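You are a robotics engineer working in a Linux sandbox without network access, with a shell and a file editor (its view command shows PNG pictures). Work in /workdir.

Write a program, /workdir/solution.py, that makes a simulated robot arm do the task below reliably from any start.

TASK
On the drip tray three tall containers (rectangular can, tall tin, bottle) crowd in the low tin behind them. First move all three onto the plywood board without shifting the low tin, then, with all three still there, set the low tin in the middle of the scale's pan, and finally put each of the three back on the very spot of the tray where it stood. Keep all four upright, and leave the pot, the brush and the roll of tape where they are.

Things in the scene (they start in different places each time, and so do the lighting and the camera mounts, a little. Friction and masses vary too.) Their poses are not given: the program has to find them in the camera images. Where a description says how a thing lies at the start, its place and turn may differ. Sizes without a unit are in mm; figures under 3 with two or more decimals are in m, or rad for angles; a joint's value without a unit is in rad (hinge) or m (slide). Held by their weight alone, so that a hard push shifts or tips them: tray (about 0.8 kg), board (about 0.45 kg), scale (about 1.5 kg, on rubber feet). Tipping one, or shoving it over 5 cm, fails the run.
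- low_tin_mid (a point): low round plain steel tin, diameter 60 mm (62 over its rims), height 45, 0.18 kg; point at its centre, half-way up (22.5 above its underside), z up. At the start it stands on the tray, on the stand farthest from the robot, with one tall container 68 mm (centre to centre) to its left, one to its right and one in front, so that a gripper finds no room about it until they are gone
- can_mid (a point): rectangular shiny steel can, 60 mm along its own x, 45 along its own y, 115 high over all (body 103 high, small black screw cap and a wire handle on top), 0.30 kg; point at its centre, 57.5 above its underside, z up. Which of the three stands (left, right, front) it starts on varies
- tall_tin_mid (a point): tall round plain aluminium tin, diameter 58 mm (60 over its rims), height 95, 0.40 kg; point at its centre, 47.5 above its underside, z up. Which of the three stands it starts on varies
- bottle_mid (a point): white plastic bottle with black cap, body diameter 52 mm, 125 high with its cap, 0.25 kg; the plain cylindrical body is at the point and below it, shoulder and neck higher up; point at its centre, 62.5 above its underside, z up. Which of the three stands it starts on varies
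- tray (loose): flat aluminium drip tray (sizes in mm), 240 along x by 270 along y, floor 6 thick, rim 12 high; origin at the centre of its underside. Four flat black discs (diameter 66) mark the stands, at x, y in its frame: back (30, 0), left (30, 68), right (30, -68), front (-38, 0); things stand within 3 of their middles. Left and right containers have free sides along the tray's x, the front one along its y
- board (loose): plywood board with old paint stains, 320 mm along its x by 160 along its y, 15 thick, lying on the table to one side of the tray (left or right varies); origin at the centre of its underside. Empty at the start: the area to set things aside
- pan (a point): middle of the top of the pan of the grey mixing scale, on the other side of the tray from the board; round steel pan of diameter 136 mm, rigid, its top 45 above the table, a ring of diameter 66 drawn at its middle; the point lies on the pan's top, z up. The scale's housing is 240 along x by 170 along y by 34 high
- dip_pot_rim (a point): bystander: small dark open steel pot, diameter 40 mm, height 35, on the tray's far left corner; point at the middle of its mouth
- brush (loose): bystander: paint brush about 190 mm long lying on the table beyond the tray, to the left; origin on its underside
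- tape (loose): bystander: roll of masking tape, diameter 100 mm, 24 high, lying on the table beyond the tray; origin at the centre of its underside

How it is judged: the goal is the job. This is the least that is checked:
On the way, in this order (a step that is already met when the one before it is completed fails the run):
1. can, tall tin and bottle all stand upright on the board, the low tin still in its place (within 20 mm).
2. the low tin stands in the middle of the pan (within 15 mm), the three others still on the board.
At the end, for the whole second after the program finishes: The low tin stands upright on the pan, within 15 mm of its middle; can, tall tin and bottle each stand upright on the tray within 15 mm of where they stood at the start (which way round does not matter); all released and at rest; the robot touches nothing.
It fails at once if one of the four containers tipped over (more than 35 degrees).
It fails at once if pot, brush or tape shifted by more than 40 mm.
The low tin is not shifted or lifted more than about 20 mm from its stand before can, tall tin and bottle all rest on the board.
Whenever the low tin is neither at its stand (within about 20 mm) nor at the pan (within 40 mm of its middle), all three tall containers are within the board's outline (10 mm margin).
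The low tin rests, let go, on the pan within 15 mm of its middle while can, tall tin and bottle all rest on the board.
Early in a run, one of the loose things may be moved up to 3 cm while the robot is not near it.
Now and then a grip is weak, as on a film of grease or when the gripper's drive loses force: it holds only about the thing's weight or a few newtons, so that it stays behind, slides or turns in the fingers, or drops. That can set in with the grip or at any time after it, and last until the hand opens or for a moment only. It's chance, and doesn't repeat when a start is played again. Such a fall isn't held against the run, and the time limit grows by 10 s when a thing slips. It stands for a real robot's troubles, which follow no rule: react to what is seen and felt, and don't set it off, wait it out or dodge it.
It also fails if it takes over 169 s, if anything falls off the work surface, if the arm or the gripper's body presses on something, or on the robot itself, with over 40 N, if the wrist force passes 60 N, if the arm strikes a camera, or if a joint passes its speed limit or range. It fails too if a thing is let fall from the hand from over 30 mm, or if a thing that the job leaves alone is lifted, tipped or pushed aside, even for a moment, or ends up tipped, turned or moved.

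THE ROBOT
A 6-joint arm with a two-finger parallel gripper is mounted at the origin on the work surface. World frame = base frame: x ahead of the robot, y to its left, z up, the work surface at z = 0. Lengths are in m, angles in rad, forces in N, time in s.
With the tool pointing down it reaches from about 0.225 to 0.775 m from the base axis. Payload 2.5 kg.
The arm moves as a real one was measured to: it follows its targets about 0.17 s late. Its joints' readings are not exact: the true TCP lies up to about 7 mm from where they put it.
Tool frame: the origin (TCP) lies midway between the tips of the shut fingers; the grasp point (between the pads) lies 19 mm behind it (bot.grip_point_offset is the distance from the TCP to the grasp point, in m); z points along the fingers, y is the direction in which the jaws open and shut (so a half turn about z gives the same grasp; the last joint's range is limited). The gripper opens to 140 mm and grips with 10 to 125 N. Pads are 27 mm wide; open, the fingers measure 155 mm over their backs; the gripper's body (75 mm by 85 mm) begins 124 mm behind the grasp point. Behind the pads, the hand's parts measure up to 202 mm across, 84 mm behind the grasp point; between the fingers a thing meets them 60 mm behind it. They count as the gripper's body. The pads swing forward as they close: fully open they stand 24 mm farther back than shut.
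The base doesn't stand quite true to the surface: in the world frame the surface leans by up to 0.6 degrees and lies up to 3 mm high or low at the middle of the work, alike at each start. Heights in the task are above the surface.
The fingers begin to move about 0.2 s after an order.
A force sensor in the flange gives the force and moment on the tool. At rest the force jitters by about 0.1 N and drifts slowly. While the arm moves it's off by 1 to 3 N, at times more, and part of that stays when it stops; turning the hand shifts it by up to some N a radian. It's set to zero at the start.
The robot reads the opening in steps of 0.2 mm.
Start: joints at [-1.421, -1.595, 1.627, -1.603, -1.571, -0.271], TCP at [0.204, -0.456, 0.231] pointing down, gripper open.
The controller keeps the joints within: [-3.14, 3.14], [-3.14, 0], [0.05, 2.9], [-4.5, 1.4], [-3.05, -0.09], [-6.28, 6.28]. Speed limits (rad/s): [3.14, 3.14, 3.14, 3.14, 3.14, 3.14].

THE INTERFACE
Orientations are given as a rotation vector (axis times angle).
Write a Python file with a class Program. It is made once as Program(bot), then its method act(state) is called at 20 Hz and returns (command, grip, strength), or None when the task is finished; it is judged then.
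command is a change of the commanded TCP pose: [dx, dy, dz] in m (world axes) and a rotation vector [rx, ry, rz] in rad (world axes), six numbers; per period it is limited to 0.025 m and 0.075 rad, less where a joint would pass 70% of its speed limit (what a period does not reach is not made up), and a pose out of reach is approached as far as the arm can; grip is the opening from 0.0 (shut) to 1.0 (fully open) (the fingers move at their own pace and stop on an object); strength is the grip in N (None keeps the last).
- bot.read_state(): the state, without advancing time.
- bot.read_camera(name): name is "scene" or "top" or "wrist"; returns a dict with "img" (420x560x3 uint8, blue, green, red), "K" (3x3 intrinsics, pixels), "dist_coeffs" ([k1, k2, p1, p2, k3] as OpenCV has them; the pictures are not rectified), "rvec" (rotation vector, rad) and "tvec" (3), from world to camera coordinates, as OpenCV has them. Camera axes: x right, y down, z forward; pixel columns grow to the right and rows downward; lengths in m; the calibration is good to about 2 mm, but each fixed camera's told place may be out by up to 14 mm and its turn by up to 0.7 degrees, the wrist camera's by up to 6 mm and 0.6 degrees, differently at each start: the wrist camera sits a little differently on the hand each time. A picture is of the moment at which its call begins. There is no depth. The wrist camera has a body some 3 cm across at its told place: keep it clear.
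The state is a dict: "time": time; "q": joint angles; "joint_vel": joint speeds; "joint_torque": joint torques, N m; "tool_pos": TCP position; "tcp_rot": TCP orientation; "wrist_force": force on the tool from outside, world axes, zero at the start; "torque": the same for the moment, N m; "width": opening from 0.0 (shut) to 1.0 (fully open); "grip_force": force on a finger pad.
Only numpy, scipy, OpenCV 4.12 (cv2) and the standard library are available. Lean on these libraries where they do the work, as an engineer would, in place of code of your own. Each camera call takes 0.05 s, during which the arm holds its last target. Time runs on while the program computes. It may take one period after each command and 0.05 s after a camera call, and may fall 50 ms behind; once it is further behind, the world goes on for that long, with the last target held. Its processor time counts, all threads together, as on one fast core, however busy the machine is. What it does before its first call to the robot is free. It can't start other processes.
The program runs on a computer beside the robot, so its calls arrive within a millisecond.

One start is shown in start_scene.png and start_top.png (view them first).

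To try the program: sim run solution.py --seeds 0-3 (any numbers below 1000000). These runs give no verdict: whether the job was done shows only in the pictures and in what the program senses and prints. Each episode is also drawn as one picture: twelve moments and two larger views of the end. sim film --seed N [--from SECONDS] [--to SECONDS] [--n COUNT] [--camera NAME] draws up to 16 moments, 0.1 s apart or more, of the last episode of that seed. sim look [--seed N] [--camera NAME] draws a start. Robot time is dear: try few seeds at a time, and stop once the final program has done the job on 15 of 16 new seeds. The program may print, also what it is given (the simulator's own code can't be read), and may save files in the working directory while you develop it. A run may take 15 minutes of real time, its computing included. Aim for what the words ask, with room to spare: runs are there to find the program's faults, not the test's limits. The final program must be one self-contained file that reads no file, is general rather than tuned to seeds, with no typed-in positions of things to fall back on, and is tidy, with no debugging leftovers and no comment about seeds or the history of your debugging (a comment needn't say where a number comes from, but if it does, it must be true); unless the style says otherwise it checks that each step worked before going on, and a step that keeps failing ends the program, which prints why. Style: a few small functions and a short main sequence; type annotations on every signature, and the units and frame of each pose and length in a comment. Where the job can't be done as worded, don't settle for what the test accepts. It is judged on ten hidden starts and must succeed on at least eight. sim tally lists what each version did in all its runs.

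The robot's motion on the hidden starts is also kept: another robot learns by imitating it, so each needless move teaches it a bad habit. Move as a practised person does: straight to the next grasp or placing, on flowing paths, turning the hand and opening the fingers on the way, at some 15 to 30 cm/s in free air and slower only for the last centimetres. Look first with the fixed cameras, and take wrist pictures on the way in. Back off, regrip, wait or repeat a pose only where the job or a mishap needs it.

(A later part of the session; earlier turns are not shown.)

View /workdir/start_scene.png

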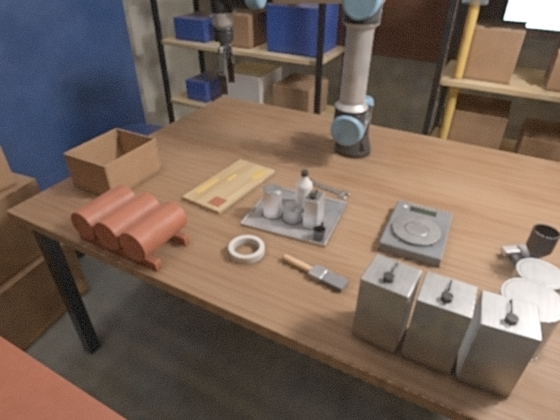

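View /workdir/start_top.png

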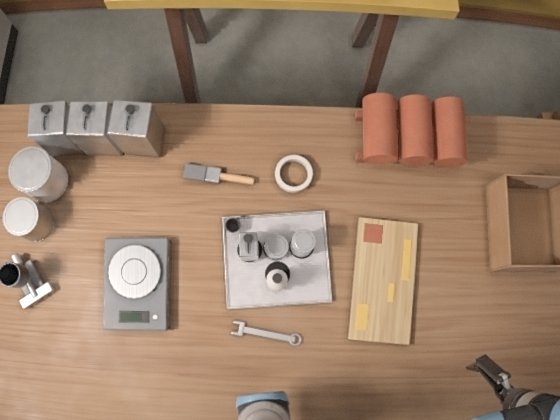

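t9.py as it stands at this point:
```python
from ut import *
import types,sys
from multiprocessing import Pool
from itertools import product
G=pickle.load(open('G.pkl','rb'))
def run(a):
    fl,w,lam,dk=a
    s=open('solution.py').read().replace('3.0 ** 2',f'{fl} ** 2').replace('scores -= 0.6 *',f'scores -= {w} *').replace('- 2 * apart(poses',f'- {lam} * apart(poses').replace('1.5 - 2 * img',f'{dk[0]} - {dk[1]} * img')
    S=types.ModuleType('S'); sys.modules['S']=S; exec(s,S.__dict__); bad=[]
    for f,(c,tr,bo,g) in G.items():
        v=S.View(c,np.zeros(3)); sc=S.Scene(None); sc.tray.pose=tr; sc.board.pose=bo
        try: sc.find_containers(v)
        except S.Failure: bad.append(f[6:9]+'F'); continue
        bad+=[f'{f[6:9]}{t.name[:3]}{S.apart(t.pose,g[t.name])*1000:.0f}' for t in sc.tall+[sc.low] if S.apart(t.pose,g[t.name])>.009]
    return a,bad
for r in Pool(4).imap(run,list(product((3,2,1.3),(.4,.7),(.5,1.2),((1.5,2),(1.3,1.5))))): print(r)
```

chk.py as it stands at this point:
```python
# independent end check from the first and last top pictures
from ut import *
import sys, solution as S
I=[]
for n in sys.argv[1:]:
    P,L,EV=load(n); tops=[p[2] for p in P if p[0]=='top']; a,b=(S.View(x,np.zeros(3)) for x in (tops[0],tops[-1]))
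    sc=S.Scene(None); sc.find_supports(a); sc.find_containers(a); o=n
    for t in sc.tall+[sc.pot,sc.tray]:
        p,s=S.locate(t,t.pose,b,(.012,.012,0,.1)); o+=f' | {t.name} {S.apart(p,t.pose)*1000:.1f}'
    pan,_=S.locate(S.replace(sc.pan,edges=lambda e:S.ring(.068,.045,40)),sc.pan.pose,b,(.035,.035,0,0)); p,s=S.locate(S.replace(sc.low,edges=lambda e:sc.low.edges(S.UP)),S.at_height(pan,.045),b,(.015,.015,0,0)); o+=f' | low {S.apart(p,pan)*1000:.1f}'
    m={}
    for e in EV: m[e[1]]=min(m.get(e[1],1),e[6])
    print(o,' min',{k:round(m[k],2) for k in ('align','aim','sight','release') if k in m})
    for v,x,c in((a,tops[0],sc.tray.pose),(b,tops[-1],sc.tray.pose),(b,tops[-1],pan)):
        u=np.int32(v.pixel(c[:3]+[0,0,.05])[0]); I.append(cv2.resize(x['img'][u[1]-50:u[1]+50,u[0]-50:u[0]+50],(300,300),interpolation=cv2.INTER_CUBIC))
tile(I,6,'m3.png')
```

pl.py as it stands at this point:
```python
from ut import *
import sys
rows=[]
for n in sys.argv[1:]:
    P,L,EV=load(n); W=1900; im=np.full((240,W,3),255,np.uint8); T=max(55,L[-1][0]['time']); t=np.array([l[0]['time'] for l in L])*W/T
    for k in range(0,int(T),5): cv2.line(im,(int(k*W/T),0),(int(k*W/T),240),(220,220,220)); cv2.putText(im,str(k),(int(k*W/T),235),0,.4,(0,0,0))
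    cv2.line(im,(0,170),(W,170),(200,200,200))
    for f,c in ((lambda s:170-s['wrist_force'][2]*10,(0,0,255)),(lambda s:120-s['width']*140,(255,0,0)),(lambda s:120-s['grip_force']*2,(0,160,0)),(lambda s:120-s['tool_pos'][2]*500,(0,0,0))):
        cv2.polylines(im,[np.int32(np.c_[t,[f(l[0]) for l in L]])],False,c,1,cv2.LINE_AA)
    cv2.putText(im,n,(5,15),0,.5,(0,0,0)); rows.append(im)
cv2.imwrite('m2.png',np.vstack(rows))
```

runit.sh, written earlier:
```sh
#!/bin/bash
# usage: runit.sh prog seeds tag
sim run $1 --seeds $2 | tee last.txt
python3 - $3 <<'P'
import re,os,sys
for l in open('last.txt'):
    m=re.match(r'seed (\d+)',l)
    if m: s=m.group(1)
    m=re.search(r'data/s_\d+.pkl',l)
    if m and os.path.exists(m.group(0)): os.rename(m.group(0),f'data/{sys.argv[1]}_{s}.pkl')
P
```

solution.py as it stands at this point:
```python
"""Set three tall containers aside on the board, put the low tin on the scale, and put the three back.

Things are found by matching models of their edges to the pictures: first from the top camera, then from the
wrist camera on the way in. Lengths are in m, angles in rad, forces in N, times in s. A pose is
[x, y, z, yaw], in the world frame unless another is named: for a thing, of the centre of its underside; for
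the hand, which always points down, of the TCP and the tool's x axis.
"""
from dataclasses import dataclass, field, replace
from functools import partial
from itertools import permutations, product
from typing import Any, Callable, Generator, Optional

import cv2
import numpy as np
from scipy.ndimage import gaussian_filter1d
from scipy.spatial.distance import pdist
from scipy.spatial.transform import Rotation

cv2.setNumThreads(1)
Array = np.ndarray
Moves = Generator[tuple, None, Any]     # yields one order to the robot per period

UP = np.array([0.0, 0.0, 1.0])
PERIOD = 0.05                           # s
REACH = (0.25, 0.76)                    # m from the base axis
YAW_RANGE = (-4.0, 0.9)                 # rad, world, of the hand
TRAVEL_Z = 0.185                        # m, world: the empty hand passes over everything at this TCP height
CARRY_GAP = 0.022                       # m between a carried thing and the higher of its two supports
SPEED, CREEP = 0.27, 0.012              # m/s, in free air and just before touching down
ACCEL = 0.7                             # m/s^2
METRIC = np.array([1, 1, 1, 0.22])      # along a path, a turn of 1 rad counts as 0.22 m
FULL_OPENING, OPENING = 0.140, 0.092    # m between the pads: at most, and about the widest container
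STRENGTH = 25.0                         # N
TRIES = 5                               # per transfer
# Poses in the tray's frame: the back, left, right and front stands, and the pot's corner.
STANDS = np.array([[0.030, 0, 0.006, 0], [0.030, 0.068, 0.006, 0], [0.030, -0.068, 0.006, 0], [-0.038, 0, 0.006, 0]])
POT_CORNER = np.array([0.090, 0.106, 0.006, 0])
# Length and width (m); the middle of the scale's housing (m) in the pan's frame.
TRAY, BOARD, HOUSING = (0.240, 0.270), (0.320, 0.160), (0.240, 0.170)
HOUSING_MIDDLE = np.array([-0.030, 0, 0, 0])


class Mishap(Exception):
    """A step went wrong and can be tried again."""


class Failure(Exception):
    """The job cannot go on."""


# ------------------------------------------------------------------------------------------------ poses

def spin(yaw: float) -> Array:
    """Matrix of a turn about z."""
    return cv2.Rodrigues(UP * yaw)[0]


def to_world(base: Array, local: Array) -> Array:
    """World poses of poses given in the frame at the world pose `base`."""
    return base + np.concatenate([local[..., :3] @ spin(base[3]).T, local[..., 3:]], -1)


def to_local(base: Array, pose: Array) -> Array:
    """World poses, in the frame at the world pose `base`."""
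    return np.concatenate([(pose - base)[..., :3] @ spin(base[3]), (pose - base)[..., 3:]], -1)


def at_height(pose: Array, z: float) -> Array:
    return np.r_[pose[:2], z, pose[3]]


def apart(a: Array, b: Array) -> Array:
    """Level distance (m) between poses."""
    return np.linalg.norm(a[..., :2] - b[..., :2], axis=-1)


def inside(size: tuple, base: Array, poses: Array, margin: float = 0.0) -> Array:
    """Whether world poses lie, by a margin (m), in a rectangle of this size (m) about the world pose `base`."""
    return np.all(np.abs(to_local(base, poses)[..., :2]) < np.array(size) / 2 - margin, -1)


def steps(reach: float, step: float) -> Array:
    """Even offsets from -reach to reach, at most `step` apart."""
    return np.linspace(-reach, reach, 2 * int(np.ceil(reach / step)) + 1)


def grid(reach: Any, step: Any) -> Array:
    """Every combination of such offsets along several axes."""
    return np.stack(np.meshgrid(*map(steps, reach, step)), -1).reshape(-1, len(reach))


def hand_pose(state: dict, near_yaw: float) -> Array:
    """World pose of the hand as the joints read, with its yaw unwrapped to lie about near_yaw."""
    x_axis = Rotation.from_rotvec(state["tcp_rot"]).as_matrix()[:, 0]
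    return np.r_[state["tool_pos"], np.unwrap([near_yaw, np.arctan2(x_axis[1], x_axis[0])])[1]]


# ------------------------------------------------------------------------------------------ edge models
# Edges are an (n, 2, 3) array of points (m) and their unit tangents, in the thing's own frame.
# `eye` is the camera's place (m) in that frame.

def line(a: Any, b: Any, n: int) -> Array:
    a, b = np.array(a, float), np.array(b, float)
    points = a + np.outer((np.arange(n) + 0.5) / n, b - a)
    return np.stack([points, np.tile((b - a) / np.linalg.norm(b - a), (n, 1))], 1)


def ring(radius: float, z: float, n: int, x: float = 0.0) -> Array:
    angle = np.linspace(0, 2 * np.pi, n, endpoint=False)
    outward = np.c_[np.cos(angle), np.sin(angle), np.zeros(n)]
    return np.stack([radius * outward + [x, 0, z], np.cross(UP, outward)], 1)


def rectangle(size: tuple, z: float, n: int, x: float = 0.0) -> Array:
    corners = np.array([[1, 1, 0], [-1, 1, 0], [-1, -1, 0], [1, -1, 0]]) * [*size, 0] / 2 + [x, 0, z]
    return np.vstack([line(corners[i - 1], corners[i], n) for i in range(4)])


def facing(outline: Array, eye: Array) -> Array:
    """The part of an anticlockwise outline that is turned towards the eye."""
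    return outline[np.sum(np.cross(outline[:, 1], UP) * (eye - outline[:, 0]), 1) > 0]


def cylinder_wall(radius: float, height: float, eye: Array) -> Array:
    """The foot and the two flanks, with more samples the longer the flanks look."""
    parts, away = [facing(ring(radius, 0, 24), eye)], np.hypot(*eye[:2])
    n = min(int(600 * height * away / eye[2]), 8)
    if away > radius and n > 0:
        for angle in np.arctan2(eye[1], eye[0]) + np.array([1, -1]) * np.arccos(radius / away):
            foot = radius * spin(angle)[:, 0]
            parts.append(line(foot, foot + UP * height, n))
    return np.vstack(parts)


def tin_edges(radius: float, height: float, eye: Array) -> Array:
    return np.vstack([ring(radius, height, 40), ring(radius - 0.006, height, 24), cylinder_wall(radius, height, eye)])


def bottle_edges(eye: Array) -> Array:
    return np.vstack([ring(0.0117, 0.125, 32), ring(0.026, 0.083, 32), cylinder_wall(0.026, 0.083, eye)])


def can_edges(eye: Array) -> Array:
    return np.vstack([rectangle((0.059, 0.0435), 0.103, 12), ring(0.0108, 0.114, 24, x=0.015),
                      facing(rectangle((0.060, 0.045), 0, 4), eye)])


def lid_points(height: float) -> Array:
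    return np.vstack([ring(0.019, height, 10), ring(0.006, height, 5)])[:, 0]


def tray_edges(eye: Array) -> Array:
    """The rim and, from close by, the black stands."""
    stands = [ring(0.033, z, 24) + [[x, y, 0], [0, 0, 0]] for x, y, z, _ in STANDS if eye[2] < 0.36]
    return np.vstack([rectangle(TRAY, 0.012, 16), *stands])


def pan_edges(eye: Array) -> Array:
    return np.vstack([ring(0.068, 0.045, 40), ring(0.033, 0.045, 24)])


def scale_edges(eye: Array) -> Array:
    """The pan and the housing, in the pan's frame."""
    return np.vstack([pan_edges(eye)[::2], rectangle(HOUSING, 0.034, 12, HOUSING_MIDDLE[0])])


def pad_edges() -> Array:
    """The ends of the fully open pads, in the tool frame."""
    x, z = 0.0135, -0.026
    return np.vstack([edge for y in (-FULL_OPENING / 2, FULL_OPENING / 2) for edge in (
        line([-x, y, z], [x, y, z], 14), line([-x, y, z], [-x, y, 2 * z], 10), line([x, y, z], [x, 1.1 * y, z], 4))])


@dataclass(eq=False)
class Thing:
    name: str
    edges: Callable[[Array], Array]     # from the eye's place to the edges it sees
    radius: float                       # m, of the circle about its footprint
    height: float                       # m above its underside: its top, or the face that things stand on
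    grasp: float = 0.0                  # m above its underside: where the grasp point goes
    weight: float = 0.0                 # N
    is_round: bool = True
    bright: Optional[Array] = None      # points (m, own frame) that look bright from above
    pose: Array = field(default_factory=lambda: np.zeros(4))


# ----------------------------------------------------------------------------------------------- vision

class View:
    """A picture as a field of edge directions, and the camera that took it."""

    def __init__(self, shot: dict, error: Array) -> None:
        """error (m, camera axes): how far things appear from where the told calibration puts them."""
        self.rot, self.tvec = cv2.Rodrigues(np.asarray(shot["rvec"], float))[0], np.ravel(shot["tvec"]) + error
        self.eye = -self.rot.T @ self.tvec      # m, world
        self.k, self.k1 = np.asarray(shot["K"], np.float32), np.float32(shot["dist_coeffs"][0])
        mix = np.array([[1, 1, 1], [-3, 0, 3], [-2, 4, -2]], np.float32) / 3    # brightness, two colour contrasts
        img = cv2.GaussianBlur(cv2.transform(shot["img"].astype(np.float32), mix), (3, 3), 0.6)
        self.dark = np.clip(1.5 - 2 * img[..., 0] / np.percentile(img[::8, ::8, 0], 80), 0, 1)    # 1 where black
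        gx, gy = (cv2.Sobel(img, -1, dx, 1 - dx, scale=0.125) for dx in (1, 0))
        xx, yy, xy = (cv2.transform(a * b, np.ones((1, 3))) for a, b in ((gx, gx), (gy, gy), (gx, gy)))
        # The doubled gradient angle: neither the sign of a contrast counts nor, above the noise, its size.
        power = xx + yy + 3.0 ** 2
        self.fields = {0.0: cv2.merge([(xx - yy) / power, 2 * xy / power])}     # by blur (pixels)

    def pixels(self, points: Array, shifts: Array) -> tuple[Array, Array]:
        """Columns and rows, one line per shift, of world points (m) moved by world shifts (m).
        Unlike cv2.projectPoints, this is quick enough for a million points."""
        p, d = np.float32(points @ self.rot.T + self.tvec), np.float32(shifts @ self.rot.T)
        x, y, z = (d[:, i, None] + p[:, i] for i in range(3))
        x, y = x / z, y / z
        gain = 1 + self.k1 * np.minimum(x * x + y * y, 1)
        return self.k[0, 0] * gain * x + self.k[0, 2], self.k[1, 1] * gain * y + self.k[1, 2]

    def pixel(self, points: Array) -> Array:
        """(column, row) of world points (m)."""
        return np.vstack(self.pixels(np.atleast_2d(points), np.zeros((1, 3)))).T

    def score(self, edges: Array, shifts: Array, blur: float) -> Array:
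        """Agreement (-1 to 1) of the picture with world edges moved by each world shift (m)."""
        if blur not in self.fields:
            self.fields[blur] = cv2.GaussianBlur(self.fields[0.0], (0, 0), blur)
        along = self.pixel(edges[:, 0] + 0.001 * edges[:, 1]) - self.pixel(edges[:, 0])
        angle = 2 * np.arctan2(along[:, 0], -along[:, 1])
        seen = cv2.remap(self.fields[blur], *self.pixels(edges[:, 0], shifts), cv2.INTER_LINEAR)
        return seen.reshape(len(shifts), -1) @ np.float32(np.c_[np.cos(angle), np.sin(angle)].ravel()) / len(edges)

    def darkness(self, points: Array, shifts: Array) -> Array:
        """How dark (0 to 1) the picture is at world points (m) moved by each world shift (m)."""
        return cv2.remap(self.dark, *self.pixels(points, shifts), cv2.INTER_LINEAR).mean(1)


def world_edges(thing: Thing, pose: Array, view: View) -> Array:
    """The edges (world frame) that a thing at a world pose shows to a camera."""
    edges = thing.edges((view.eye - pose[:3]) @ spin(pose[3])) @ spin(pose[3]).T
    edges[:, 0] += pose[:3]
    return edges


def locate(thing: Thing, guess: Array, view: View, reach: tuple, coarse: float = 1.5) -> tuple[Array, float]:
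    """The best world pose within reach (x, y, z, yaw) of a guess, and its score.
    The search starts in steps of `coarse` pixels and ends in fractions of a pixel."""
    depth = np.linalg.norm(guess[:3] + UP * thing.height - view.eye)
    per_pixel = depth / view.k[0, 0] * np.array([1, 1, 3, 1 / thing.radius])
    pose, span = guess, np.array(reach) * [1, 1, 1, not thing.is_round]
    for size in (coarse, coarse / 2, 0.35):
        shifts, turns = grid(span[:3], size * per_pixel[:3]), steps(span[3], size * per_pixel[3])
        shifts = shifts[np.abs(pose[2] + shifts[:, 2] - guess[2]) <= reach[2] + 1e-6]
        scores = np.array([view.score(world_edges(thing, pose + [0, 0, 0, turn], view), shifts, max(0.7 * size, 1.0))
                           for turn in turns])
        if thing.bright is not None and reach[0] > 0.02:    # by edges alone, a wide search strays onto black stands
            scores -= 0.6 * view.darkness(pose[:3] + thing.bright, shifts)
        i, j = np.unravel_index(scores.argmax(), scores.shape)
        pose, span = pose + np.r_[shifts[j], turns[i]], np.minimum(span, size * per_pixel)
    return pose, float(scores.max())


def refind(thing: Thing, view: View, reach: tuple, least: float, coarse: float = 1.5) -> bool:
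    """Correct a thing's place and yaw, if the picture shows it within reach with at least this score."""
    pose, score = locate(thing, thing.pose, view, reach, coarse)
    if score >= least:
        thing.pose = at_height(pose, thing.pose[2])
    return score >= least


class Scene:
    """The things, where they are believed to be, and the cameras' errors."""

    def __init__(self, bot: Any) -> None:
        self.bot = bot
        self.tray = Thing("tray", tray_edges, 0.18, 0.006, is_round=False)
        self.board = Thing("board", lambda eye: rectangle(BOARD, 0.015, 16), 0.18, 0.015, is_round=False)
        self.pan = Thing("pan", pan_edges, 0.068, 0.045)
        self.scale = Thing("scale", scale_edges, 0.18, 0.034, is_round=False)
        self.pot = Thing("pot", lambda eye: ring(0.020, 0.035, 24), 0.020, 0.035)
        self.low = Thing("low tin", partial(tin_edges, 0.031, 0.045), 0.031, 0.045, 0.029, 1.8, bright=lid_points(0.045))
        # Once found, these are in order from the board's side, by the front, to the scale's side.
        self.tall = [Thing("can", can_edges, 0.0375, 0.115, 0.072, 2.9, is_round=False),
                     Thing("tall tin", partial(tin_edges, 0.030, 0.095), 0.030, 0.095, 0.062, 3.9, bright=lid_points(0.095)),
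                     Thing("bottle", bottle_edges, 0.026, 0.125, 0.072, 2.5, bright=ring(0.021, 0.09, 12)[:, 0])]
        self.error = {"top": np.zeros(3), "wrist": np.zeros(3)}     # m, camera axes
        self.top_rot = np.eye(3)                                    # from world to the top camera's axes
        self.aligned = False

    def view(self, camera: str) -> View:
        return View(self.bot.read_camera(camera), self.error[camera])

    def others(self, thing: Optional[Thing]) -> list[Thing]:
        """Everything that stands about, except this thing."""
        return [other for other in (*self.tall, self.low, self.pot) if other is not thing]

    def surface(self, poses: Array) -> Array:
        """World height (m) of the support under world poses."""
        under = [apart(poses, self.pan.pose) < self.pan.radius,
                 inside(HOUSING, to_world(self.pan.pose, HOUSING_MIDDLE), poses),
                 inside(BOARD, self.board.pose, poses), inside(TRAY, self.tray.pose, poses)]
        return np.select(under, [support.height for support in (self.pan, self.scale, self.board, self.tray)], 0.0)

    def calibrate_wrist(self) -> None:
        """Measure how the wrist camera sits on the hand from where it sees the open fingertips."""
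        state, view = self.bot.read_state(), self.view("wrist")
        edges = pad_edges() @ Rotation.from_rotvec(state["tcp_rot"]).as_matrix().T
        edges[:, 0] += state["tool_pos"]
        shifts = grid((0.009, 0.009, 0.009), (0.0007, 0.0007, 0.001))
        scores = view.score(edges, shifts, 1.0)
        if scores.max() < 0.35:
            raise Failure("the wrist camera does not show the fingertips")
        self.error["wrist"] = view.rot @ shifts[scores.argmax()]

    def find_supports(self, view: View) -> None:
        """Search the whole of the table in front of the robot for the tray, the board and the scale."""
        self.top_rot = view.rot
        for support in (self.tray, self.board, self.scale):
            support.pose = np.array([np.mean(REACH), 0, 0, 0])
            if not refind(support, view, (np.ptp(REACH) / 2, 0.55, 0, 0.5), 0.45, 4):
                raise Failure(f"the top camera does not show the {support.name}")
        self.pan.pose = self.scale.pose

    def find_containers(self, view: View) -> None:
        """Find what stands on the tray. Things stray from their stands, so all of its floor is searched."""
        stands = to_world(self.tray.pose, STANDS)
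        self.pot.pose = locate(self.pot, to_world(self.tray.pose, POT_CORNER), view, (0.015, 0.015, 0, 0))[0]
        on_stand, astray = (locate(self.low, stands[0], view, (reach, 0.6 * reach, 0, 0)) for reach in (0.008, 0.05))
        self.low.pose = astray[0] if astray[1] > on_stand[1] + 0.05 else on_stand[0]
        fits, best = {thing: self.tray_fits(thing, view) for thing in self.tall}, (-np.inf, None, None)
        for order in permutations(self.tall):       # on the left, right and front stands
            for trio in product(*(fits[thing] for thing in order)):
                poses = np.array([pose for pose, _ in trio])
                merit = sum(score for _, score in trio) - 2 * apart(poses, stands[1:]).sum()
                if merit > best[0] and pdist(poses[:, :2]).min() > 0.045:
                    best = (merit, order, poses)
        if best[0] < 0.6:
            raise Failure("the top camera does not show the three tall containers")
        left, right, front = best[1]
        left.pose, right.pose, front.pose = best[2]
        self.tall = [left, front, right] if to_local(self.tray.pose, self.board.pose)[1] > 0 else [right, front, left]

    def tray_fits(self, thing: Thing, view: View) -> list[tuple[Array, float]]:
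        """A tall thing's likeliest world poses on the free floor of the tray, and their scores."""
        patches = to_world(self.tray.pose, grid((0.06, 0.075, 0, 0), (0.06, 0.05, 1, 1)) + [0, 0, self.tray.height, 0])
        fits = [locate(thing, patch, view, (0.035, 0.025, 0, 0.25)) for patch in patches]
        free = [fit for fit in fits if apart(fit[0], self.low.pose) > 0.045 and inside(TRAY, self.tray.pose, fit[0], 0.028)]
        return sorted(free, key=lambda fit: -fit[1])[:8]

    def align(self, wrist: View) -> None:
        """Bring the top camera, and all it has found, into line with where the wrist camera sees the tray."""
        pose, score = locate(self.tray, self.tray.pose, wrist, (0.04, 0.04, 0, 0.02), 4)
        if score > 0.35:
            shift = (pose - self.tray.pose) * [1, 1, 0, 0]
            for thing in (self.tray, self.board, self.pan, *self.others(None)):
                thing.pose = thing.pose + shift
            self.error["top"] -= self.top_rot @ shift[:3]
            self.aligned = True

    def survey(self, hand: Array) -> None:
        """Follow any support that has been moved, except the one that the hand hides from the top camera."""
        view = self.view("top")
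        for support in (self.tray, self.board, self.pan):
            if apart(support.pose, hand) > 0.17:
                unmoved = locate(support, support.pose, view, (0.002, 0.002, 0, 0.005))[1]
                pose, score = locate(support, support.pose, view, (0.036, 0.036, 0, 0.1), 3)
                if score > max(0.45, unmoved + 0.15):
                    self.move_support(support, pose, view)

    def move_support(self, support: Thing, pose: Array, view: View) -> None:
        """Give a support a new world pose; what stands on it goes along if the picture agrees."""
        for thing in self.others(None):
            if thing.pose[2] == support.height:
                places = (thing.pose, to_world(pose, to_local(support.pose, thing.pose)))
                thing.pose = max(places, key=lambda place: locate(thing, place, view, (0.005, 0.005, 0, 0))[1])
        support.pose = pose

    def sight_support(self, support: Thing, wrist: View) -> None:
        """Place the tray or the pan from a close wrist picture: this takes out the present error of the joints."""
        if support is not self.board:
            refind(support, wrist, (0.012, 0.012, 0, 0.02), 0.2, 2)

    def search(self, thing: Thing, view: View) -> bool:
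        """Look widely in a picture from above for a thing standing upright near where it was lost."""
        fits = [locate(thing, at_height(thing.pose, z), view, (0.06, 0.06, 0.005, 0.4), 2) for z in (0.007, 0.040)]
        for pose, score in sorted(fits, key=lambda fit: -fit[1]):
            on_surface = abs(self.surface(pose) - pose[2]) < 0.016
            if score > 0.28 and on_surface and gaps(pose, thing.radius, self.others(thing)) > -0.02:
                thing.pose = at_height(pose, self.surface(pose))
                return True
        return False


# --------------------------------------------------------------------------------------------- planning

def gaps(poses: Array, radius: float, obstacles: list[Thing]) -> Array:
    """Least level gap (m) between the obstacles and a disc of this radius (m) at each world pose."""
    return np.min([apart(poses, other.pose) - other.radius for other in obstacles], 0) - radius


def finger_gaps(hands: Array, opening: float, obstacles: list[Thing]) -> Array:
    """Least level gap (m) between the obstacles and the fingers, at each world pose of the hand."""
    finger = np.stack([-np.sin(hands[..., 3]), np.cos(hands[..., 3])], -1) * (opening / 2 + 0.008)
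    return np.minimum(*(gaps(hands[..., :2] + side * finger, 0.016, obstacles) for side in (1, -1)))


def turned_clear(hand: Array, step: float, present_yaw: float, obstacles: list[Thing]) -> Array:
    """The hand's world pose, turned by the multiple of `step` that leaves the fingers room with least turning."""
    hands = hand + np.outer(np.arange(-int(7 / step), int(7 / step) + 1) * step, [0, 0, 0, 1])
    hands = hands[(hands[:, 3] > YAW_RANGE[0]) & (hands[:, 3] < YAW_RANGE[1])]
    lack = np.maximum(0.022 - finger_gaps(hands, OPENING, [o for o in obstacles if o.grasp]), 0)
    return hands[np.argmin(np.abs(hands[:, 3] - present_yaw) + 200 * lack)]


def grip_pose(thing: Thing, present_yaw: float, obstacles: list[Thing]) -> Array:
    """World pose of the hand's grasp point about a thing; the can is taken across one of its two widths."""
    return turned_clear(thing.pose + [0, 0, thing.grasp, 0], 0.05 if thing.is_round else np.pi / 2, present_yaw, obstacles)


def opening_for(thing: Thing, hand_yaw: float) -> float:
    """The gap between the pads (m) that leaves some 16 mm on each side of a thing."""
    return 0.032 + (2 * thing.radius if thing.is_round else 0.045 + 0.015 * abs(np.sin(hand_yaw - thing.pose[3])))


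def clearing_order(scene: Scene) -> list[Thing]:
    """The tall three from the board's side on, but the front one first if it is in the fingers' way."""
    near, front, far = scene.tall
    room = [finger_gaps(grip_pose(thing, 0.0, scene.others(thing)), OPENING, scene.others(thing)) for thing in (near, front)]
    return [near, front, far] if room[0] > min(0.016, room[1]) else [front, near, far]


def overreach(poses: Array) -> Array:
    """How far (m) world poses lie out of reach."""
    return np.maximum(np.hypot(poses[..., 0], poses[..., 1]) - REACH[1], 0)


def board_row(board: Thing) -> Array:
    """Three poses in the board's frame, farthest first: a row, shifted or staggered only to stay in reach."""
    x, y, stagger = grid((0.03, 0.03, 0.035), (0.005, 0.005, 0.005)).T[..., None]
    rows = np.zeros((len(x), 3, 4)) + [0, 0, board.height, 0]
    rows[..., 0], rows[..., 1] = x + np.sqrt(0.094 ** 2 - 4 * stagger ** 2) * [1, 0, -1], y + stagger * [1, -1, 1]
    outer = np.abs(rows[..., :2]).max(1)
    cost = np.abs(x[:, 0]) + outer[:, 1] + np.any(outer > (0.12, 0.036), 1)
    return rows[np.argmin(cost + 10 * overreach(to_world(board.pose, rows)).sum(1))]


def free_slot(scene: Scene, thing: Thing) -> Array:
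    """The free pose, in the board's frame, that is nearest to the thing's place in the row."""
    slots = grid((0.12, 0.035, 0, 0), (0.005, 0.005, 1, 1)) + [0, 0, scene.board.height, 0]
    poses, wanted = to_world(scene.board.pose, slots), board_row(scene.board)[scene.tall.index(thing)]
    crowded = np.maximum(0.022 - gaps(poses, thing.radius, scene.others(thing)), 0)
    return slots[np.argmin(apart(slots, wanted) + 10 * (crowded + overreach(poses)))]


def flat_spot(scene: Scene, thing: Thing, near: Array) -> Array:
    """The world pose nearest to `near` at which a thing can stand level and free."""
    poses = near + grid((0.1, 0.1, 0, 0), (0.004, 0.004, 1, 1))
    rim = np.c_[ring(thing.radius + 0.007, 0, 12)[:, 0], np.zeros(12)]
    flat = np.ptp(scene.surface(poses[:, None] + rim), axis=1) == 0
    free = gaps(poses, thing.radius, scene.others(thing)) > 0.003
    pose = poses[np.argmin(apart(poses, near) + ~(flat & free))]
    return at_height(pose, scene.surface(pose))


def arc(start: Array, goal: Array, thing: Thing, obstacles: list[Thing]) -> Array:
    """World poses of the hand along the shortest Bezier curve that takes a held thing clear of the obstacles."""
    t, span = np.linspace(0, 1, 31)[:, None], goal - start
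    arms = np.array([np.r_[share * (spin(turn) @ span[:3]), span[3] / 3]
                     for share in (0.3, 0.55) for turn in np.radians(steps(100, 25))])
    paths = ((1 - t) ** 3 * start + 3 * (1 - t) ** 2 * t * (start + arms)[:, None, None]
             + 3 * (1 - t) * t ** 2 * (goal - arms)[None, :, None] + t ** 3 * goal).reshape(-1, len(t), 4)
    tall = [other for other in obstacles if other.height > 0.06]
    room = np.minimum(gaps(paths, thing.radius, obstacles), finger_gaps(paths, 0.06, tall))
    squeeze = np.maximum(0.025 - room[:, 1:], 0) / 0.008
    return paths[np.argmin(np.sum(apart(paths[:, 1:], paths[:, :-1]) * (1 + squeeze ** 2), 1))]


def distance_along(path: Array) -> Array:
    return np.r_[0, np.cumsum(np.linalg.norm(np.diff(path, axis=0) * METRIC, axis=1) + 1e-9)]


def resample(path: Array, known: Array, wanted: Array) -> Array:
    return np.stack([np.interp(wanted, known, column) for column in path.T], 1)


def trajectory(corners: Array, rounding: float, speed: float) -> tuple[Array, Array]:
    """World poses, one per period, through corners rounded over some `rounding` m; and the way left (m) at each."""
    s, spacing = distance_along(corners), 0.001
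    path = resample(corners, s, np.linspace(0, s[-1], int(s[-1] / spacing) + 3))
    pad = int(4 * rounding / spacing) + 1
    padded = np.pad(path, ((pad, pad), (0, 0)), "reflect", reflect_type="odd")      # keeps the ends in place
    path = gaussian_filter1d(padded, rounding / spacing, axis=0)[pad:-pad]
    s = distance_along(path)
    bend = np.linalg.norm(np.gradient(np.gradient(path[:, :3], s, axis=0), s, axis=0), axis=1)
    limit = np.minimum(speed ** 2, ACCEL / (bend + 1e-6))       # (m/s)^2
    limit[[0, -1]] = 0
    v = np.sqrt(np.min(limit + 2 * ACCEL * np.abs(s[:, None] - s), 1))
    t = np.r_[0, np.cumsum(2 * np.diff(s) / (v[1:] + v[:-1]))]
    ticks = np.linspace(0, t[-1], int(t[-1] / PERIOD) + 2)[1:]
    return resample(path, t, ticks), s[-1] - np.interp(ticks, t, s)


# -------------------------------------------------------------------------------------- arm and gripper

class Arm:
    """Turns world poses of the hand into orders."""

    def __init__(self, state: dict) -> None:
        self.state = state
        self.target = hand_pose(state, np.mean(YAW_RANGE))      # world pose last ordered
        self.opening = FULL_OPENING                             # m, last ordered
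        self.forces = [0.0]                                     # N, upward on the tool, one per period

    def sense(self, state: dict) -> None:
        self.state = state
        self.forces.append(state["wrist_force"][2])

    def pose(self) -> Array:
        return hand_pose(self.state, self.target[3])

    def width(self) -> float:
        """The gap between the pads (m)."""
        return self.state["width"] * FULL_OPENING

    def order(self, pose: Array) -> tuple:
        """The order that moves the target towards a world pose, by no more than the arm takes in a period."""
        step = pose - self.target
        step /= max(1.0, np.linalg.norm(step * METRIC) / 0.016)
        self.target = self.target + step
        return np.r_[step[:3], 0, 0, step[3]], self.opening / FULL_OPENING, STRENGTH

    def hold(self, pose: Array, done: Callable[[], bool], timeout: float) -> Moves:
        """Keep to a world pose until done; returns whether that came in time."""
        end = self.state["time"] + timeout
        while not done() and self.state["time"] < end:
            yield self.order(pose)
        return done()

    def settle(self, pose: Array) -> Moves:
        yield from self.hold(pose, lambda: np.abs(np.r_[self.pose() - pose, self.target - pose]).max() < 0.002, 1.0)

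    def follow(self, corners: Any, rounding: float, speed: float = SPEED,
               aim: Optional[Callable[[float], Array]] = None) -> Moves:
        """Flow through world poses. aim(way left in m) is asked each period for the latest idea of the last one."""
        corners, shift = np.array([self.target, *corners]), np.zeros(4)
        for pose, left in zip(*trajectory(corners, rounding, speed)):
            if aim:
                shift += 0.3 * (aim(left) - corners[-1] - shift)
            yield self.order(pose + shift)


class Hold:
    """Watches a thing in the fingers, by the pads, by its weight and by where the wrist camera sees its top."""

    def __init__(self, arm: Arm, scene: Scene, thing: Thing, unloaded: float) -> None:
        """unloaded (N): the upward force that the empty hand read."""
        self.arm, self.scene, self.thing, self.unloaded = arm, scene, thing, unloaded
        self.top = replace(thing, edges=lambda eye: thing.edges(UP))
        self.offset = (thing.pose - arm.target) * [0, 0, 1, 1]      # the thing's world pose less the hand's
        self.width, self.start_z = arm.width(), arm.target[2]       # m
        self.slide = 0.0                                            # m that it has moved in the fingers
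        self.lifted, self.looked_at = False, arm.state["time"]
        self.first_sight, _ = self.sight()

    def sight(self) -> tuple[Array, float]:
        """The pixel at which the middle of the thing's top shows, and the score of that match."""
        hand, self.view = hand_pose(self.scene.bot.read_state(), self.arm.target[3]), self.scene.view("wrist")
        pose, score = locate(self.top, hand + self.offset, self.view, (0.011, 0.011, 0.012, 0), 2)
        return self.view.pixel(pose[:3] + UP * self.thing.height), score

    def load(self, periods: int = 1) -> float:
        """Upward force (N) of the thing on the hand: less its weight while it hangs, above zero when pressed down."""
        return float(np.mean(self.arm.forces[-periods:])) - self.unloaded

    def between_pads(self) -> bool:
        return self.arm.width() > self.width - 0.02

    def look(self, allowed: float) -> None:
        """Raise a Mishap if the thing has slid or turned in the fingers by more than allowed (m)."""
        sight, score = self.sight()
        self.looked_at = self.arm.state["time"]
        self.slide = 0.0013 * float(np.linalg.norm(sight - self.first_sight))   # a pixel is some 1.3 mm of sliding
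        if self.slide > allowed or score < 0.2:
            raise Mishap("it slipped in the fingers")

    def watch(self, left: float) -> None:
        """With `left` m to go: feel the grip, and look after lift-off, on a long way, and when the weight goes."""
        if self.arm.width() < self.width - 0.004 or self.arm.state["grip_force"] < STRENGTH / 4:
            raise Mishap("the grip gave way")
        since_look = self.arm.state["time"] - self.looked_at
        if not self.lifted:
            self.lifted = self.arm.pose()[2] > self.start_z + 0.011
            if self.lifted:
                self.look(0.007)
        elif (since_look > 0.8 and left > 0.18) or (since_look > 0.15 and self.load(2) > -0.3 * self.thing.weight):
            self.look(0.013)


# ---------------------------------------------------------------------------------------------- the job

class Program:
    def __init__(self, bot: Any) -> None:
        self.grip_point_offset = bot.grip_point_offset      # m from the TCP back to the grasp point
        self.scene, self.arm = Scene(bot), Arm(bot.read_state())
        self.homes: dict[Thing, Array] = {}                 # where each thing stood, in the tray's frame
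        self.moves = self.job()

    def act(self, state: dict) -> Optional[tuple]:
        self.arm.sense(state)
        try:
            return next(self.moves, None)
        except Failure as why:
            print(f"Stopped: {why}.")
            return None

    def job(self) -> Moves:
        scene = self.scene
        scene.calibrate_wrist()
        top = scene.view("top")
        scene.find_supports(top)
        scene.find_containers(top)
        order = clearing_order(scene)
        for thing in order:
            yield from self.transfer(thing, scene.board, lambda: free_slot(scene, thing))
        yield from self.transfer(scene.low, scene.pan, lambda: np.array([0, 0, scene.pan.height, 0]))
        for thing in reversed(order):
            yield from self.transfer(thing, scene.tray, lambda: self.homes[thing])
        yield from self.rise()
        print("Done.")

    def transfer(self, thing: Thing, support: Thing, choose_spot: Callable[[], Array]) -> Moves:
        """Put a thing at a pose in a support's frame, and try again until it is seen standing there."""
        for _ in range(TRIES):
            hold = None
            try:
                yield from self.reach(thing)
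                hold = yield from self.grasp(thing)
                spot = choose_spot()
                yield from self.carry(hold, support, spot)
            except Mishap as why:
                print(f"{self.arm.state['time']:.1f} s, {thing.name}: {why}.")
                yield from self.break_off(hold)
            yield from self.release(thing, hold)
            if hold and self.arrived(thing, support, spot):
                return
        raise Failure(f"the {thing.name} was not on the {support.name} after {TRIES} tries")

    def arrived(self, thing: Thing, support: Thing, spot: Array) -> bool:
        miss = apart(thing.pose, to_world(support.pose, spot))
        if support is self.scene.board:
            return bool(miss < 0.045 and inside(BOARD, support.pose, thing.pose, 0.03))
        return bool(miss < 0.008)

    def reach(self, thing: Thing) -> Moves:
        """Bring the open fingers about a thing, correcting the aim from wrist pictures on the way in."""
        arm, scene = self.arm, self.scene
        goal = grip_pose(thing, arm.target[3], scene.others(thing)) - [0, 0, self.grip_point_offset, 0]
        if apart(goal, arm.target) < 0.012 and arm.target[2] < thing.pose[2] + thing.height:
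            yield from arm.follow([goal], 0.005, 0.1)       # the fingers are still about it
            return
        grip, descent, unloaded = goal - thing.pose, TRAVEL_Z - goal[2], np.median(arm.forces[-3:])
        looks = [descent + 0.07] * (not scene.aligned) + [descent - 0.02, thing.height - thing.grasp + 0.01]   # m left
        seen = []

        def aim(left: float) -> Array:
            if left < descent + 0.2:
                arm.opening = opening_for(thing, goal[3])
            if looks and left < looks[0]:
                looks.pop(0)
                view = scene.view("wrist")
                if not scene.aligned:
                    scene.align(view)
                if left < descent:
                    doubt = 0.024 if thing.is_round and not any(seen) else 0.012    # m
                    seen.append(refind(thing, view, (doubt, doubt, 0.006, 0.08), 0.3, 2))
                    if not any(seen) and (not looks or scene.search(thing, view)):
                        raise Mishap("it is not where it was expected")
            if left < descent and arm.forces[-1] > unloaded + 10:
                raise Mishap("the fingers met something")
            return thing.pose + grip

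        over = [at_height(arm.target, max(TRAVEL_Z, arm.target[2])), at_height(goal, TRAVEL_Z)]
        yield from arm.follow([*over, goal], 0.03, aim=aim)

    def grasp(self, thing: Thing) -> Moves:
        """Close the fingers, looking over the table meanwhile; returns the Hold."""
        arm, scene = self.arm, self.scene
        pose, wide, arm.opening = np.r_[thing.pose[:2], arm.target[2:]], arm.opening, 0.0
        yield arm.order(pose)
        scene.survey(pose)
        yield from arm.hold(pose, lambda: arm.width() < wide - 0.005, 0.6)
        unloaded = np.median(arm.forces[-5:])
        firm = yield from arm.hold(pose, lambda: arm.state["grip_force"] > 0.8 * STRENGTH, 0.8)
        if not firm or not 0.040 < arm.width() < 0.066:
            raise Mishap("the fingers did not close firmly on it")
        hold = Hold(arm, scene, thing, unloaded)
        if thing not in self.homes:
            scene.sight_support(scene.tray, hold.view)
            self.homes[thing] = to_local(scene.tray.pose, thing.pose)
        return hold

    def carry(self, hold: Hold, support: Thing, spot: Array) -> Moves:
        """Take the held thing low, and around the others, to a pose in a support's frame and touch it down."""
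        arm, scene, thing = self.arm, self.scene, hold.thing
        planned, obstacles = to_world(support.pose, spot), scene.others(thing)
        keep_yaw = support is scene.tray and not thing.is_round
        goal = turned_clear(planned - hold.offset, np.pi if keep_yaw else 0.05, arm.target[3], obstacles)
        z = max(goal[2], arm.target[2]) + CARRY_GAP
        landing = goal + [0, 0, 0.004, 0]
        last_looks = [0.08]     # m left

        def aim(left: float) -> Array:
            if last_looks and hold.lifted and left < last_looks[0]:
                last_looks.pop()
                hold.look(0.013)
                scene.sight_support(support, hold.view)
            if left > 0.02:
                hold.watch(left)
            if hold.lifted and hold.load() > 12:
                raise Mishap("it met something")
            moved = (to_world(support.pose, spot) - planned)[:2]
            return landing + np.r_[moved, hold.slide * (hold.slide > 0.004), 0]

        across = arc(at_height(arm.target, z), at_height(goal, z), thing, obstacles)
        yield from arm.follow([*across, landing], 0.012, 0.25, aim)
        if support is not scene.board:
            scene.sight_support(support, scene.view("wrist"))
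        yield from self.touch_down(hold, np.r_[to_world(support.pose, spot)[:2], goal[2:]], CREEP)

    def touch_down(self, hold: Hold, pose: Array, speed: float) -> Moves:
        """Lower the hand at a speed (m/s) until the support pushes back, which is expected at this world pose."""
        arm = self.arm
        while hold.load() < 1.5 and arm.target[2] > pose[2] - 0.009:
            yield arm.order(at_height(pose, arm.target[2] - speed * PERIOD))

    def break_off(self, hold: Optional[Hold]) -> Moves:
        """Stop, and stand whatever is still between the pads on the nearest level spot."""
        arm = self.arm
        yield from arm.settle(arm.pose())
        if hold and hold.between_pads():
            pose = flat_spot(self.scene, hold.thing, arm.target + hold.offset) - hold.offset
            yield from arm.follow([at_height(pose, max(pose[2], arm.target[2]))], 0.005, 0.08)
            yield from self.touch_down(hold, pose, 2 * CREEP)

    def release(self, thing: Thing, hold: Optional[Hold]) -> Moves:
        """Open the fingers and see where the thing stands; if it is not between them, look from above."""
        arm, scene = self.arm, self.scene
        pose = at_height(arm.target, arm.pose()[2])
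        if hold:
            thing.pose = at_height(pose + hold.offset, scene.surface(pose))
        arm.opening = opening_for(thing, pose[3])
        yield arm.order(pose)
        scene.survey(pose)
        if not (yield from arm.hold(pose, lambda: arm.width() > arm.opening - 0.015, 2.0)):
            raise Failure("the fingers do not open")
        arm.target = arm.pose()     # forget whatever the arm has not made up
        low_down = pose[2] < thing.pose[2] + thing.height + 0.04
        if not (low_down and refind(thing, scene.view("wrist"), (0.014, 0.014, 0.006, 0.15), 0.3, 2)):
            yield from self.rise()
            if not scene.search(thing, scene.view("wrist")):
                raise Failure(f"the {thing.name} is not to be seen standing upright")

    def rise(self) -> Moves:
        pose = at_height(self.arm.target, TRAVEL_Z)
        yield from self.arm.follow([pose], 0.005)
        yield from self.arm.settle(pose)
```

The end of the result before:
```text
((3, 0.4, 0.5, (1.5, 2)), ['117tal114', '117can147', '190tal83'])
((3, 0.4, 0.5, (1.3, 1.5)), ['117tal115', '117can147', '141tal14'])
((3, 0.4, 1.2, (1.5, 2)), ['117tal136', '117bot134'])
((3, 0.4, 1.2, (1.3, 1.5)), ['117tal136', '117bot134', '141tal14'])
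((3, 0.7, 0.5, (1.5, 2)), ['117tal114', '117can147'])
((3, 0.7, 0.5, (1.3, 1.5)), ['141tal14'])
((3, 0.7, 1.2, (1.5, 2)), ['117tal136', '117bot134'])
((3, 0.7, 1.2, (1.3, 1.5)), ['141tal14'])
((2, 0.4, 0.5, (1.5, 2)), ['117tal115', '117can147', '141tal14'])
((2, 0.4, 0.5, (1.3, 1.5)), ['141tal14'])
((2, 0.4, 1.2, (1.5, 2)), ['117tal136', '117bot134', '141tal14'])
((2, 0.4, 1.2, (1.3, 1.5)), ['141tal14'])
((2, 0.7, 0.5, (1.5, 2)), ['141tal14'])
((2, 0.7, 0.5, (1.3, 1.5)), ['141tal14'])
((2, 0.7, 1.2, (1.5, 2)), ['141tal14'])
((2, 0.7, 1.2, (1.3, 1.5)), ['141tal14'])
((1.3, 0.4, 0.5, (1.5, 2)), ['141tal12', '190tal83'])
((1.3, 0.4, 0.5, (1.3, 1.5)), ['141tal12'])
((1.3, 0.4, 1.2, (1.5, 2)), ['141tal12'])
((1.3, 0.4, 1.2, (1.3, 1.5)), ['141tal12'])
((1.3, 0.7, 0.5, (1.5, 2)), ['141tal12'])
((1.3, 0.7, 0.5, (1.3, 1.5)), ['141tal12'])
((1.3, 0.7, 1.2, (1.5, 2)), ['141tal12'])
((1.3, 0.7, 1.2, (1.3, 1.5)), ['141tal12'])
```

```bash
cd /workdir; export OMP_NUM_THREADS=1 OPENBLAS_NUM_THREADS=1; python3 - <<'E'
s=open('solution.py').read()
def rp(a,b):
    global s
    assert s.count(a)==1,(s.count(a),a); s=s.replace(a,b)
rp("3.0 ** 2","2.0 ** 2"); rp("1.5 - 2 * img","1.3 - 1.5 * img"); rp("- 2 * apart(poses","- apart(poses")
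rp('''        if thing.bright is not None and reach[0] > 0.02:    # by edges alone, a wide search strays onto black stands
            scores -= 0.6 * view.darkness(pose[:3] + thing.bright, shifts)
''','''        if span[0] > 0.02:
            scores -= shade(thing, pose, view, shifts)
''')
rp('''def locate(''','''def shade(thing: Thing, pose: Array, view: View, shifts: Array = NO_SHIFT) -> Any:
    """What counts against a world pose where the thing would look dark: a black stand has much the same edges."""
    return 0.0 if thing.bright is None else 0.6 * view.darkness(pose[:3] + thing.bright, shifts)


def locate(''')
rp("PERIOD = 0.05 ","NO_SHIFT = np.zeros((1, 3))\nPERIOD = 0.05 ")
rp("np.atleast_2d(points), np.zeros((1, 3))","np.atleast_2d(points), NO_SHIFT")
rp('''def refind(''','''def rank(thing: Thing, guesses: Any, view: View, reach: tuple, coarse: float = 1.5) -> list[tuple[Array, float]]:
    """The best world pose within reach of each guess and its score less its shade, best first."""
    fits = [locate(thing, guess, view, reach, coarse) for guess in guesses]
    fits = [(pose, score - np.sum(shade(thing, pose, view))) for pose, score in fits]
    return sorted(fits, key=lambda fit: -fit[1])


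def refind(''')
rp("(locate(self.low, stands[0], view, (reach, 0.6 * reach, 0, 0)) for","(rank(self.low, stands[:1], view, (reach, 0.6 * reach, 0, 0))[0] for")
rp('''        fits = [locate(thing, patch, view, (0.035, 0.025, 0, 0.25)) for patch in patches]
        free = [fit for fit in fits if apart(fit[0], self.low.pose) > 0.045 and inside(TRAY, self.tray.pose, fit[0], 0.028)]
        return sorted(free, key=lambda fit: -fit[1])[:8]
''','''        return [(pose, score) for pose, score in rank(thing, patches, view, (0.035, 0.025, 0, 0.25))
                if apart(pose, self.low.pose) > 0.045 and inside(TRAY, self.tray.pose, pose, 0.028)][:8]
''')
rp('''        fits = [locate(thing, at_height(thing.pose, z), view, (0.06, 0.06, 0.005, 0.4), 2) for z in (0.007, 0.040)]
        for pose, score in sorted(fits, key=lambda fit: -fit[1]):
            on_surface = abs(self.surface(pose) - pose[2]) < 0.016
            if score > 0.28 and on_surface and gaps(pose, thing.radius, self.others(thing)) > -0.02:
                thing.pose = at_height(pose, self.surface(pose))
                return True
        return False
''','''        guesses = [at_height(thing.pose, z) for z in (0.006, 0.040)]       # m: on or beside the tray, on the scale
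        for pose, _ in rank(thing, guesses, view, (0.06, 0.06, 0, 0.4), 2):
            if abs(self.surface(pose) - pose[2]) < 0.016 and gaps(pose, thing.radius, self.others(thing)) > -0.02:
                pose = at_height(pose, self.surface(pose))
                if locate(thing, pose, view, (0.004, 0.004, 0.006, 0.05))[1] > 0.35:
                    thing.pose = pose
                    return True
        return False
''')
rp("0.08), 0.3, 2))","0.08), 0.33, 2))")
open('solution.py','w').write(s)
E
sed -i "s/list(product.*)): print/[(2.0,.6,1,(1.3,1.5))]): print/" t9.py; python3 t9.py
cat > inj.py <<'E'

# development only: loosen the fingers on purpose to exercise the recovery code
_S=dict(n=-1,t0=None,done=set(),w=0,on=False,last=None)
_PLAN=eval(open('plan.txt').read())
_tr=_P.transfer
def _t(s,*a):
    _S['n']+=1; _S['t0']=None
    yield from _tr(s,*a)
_P.transfer=_t
_sense=Arm.sense
def _sn(s,st):
    if _S['on'] and abs(st['width']-_S['w'])<.03: st=dict(st,grip_force=25.)
    _sense(s,st)
Arm.sense=_sn
def _INJ(s,st,r):
    n=_S['n']
    if r[1]>0:
        if _S['t0'] is not None: _S['done'].add(n)
        _S['on']=False; return r
    if n in _S['done']: return r
    if _S['t0'] is None and st['grip_force']>20: _S['t0']=st['time']; _S['w']=st['width']
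    if _S['t0'] is None: return r
    a,d,x=_PLAN[n]; t=st['time']-_S['t0']
    if a<=t<a+d:
        if not _S['on']: print(f"inject {n} at {st['time']:.2f}")
        _S['on']=True; return r[0],_S['w']+x/140,r[2]
    if t>a+d+.4: _S['on']=False
    return r
E
echo "[(0.05,99,1.0),(0.8,99,1.0),(1.3,.1,1.),(0.9,99,1.5),(0.7,99,.6),(1.2,99,1),(1.0,.1,1)]" > plan.txt
cat solution.py devtail.py inj.py > devi.py;  ./runit.sh devi.py 102,149 i | grep -v drawn; python3 chk.py i_102 i_149; python3 pl.py i_102 i_149
```

```text
((2.0, 0.6, 1, (1.3, 1.5)), ['141tal14'])
seed 102: stopped at 72.33 s: the program stopped with an error, or used up its computing time (72.33 s, 0.83 s of it while the program computed)
  peaks (forces smoothed over 0.04 s; joint_speed as a share of its limit): {'wrist_N': 31.88, 'joint_speed': 0.37}
  printed:
    Exception ignored in: <_io.BufferedWriter name='data/s_809159919.pkl'>
    Traceback (most recent call last):
      File "/workdir/devi.py", line 806, in act
        pickle.dump((_PICS,_LOG,_EV),open(f,'wb')); print(f); return None
    OSError: [Errno 27] File too large
    Traceback (most recent call last):
      File "/workdir/devi.py", line 806, in act
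        pickle.dump((_PICS,_LOG,_EV),open(f,'wb')); print(f); return None
        ~~~~~~~~~~~^^^^^^^^^^^^^^^^^^^^^^^^^^^^^^^
    OSError: [Errno 27] File too large
    inject 0 at 4.45
    4.8 s, tall tin: it slipped in the fingers.
    inject 1 at 13.25
    13.6 s, can: it slipped in the fingers.
    inject 2 at 23.57
    inject 3 at 30.32
    30.6 s, low tin: it slipped in the fingers.
    inject 4 at 43.72
    inject 5 at 50.97
    51.3 s, can: it slipped in the fingers.
    inject 6 at 63.33
    64.0 s, tall tin: it slipped in the fingers.
    Done.
seed 149: stopped at 75.87 s: the program stopped with an error, or used up its computing time (75.87 s, 0.87 s of it while the program computed)
  peaks (forces smoothed over 0.04 s; joint_speed as a share of its limit): {'wrist_N': 23.87, 'joint_speed': 0.26}
  printed:
    Exception ignored in: <_io.BufferedWriter name='data/s_835802068.pkl'>
    Traceback (most recent call last):
      File "/workdir/devi.py", line 806, in act
        pickle.dump((_PICS,_LOG,_EV),open(f,'wb')); print(f); return None
    OSError: [Errno 27] File too large
    Traceback (most recent call last):
      File "/workdir/devi.py", line 806, in act
        pickle.dump((_PICS,_LOG,_EV),open(f,'wb')); print(f); return None
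        ~~~~~~~~~~~^^^^^^^^^^^^^^^^^^^^^^^^^^^^^^^
    OSError: [Errno 27] File too large
    inject 0 at 3.98
    4.3 s, tall tin: it slipped in the fingers.
    inject 1 at 13.48
    13.8 s, can: it slipped in the fingers.
    inject 2 at 24.34
    inject 3 at 31.19
    31.6 s, low tin: it slipped in the fingers.
    37.3 s, low tin: the grip gave way.
    inject 4 at 47.34
    inject 5 at 54.59
    55.0 s, can: it slipped in the fingers.
    inject 6 at 67.07
    68.0 s, tall tin: it slipped in the fingers.
    Done.
2 run
Traceback (most recent call last):
  File "/workdir/chk.py", line 6, in <module>
    P,L,EV=load(n); tops=[p[2] for p in P if p[0]=='top']; a,b=(S.View(x,np.zeros(3)) for x in (tops[0],tops[-1]))
           ~~~~^^^
  File "/workdir/ut.py", line 4, in load
    def load(n): return pickle.load(open(f'data/{n}.pkl','rb'))
                        ~~~~~~~~~~~^^^^^^^^^^^^^^^^^^^^^^^^^^^^
_pickle.UnpicklingError: pickle data was truncated
Traceback (most recent call last):
  File "/workdir/pl.py", line 5, in <module>
    P,L,EV=load(n); W=1900; im=np.full((240,W,3),255,np.uint8); T=max(55,L[-1][0]['time']); t=np.array([l[0]['time'] for l in L])*W/T
           ~~~~^^^
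  File "/workdir/ut.py", line 4, in load
    def load(n): return pickle.load(open(f'data/{n}.pkl','rb'))
                        ~~~~~~~~~~~^^^^^^^^^^^^^^^^^^^^^^^^^^^^
_pickle.UnpicklingError: pickle data was truncated
```

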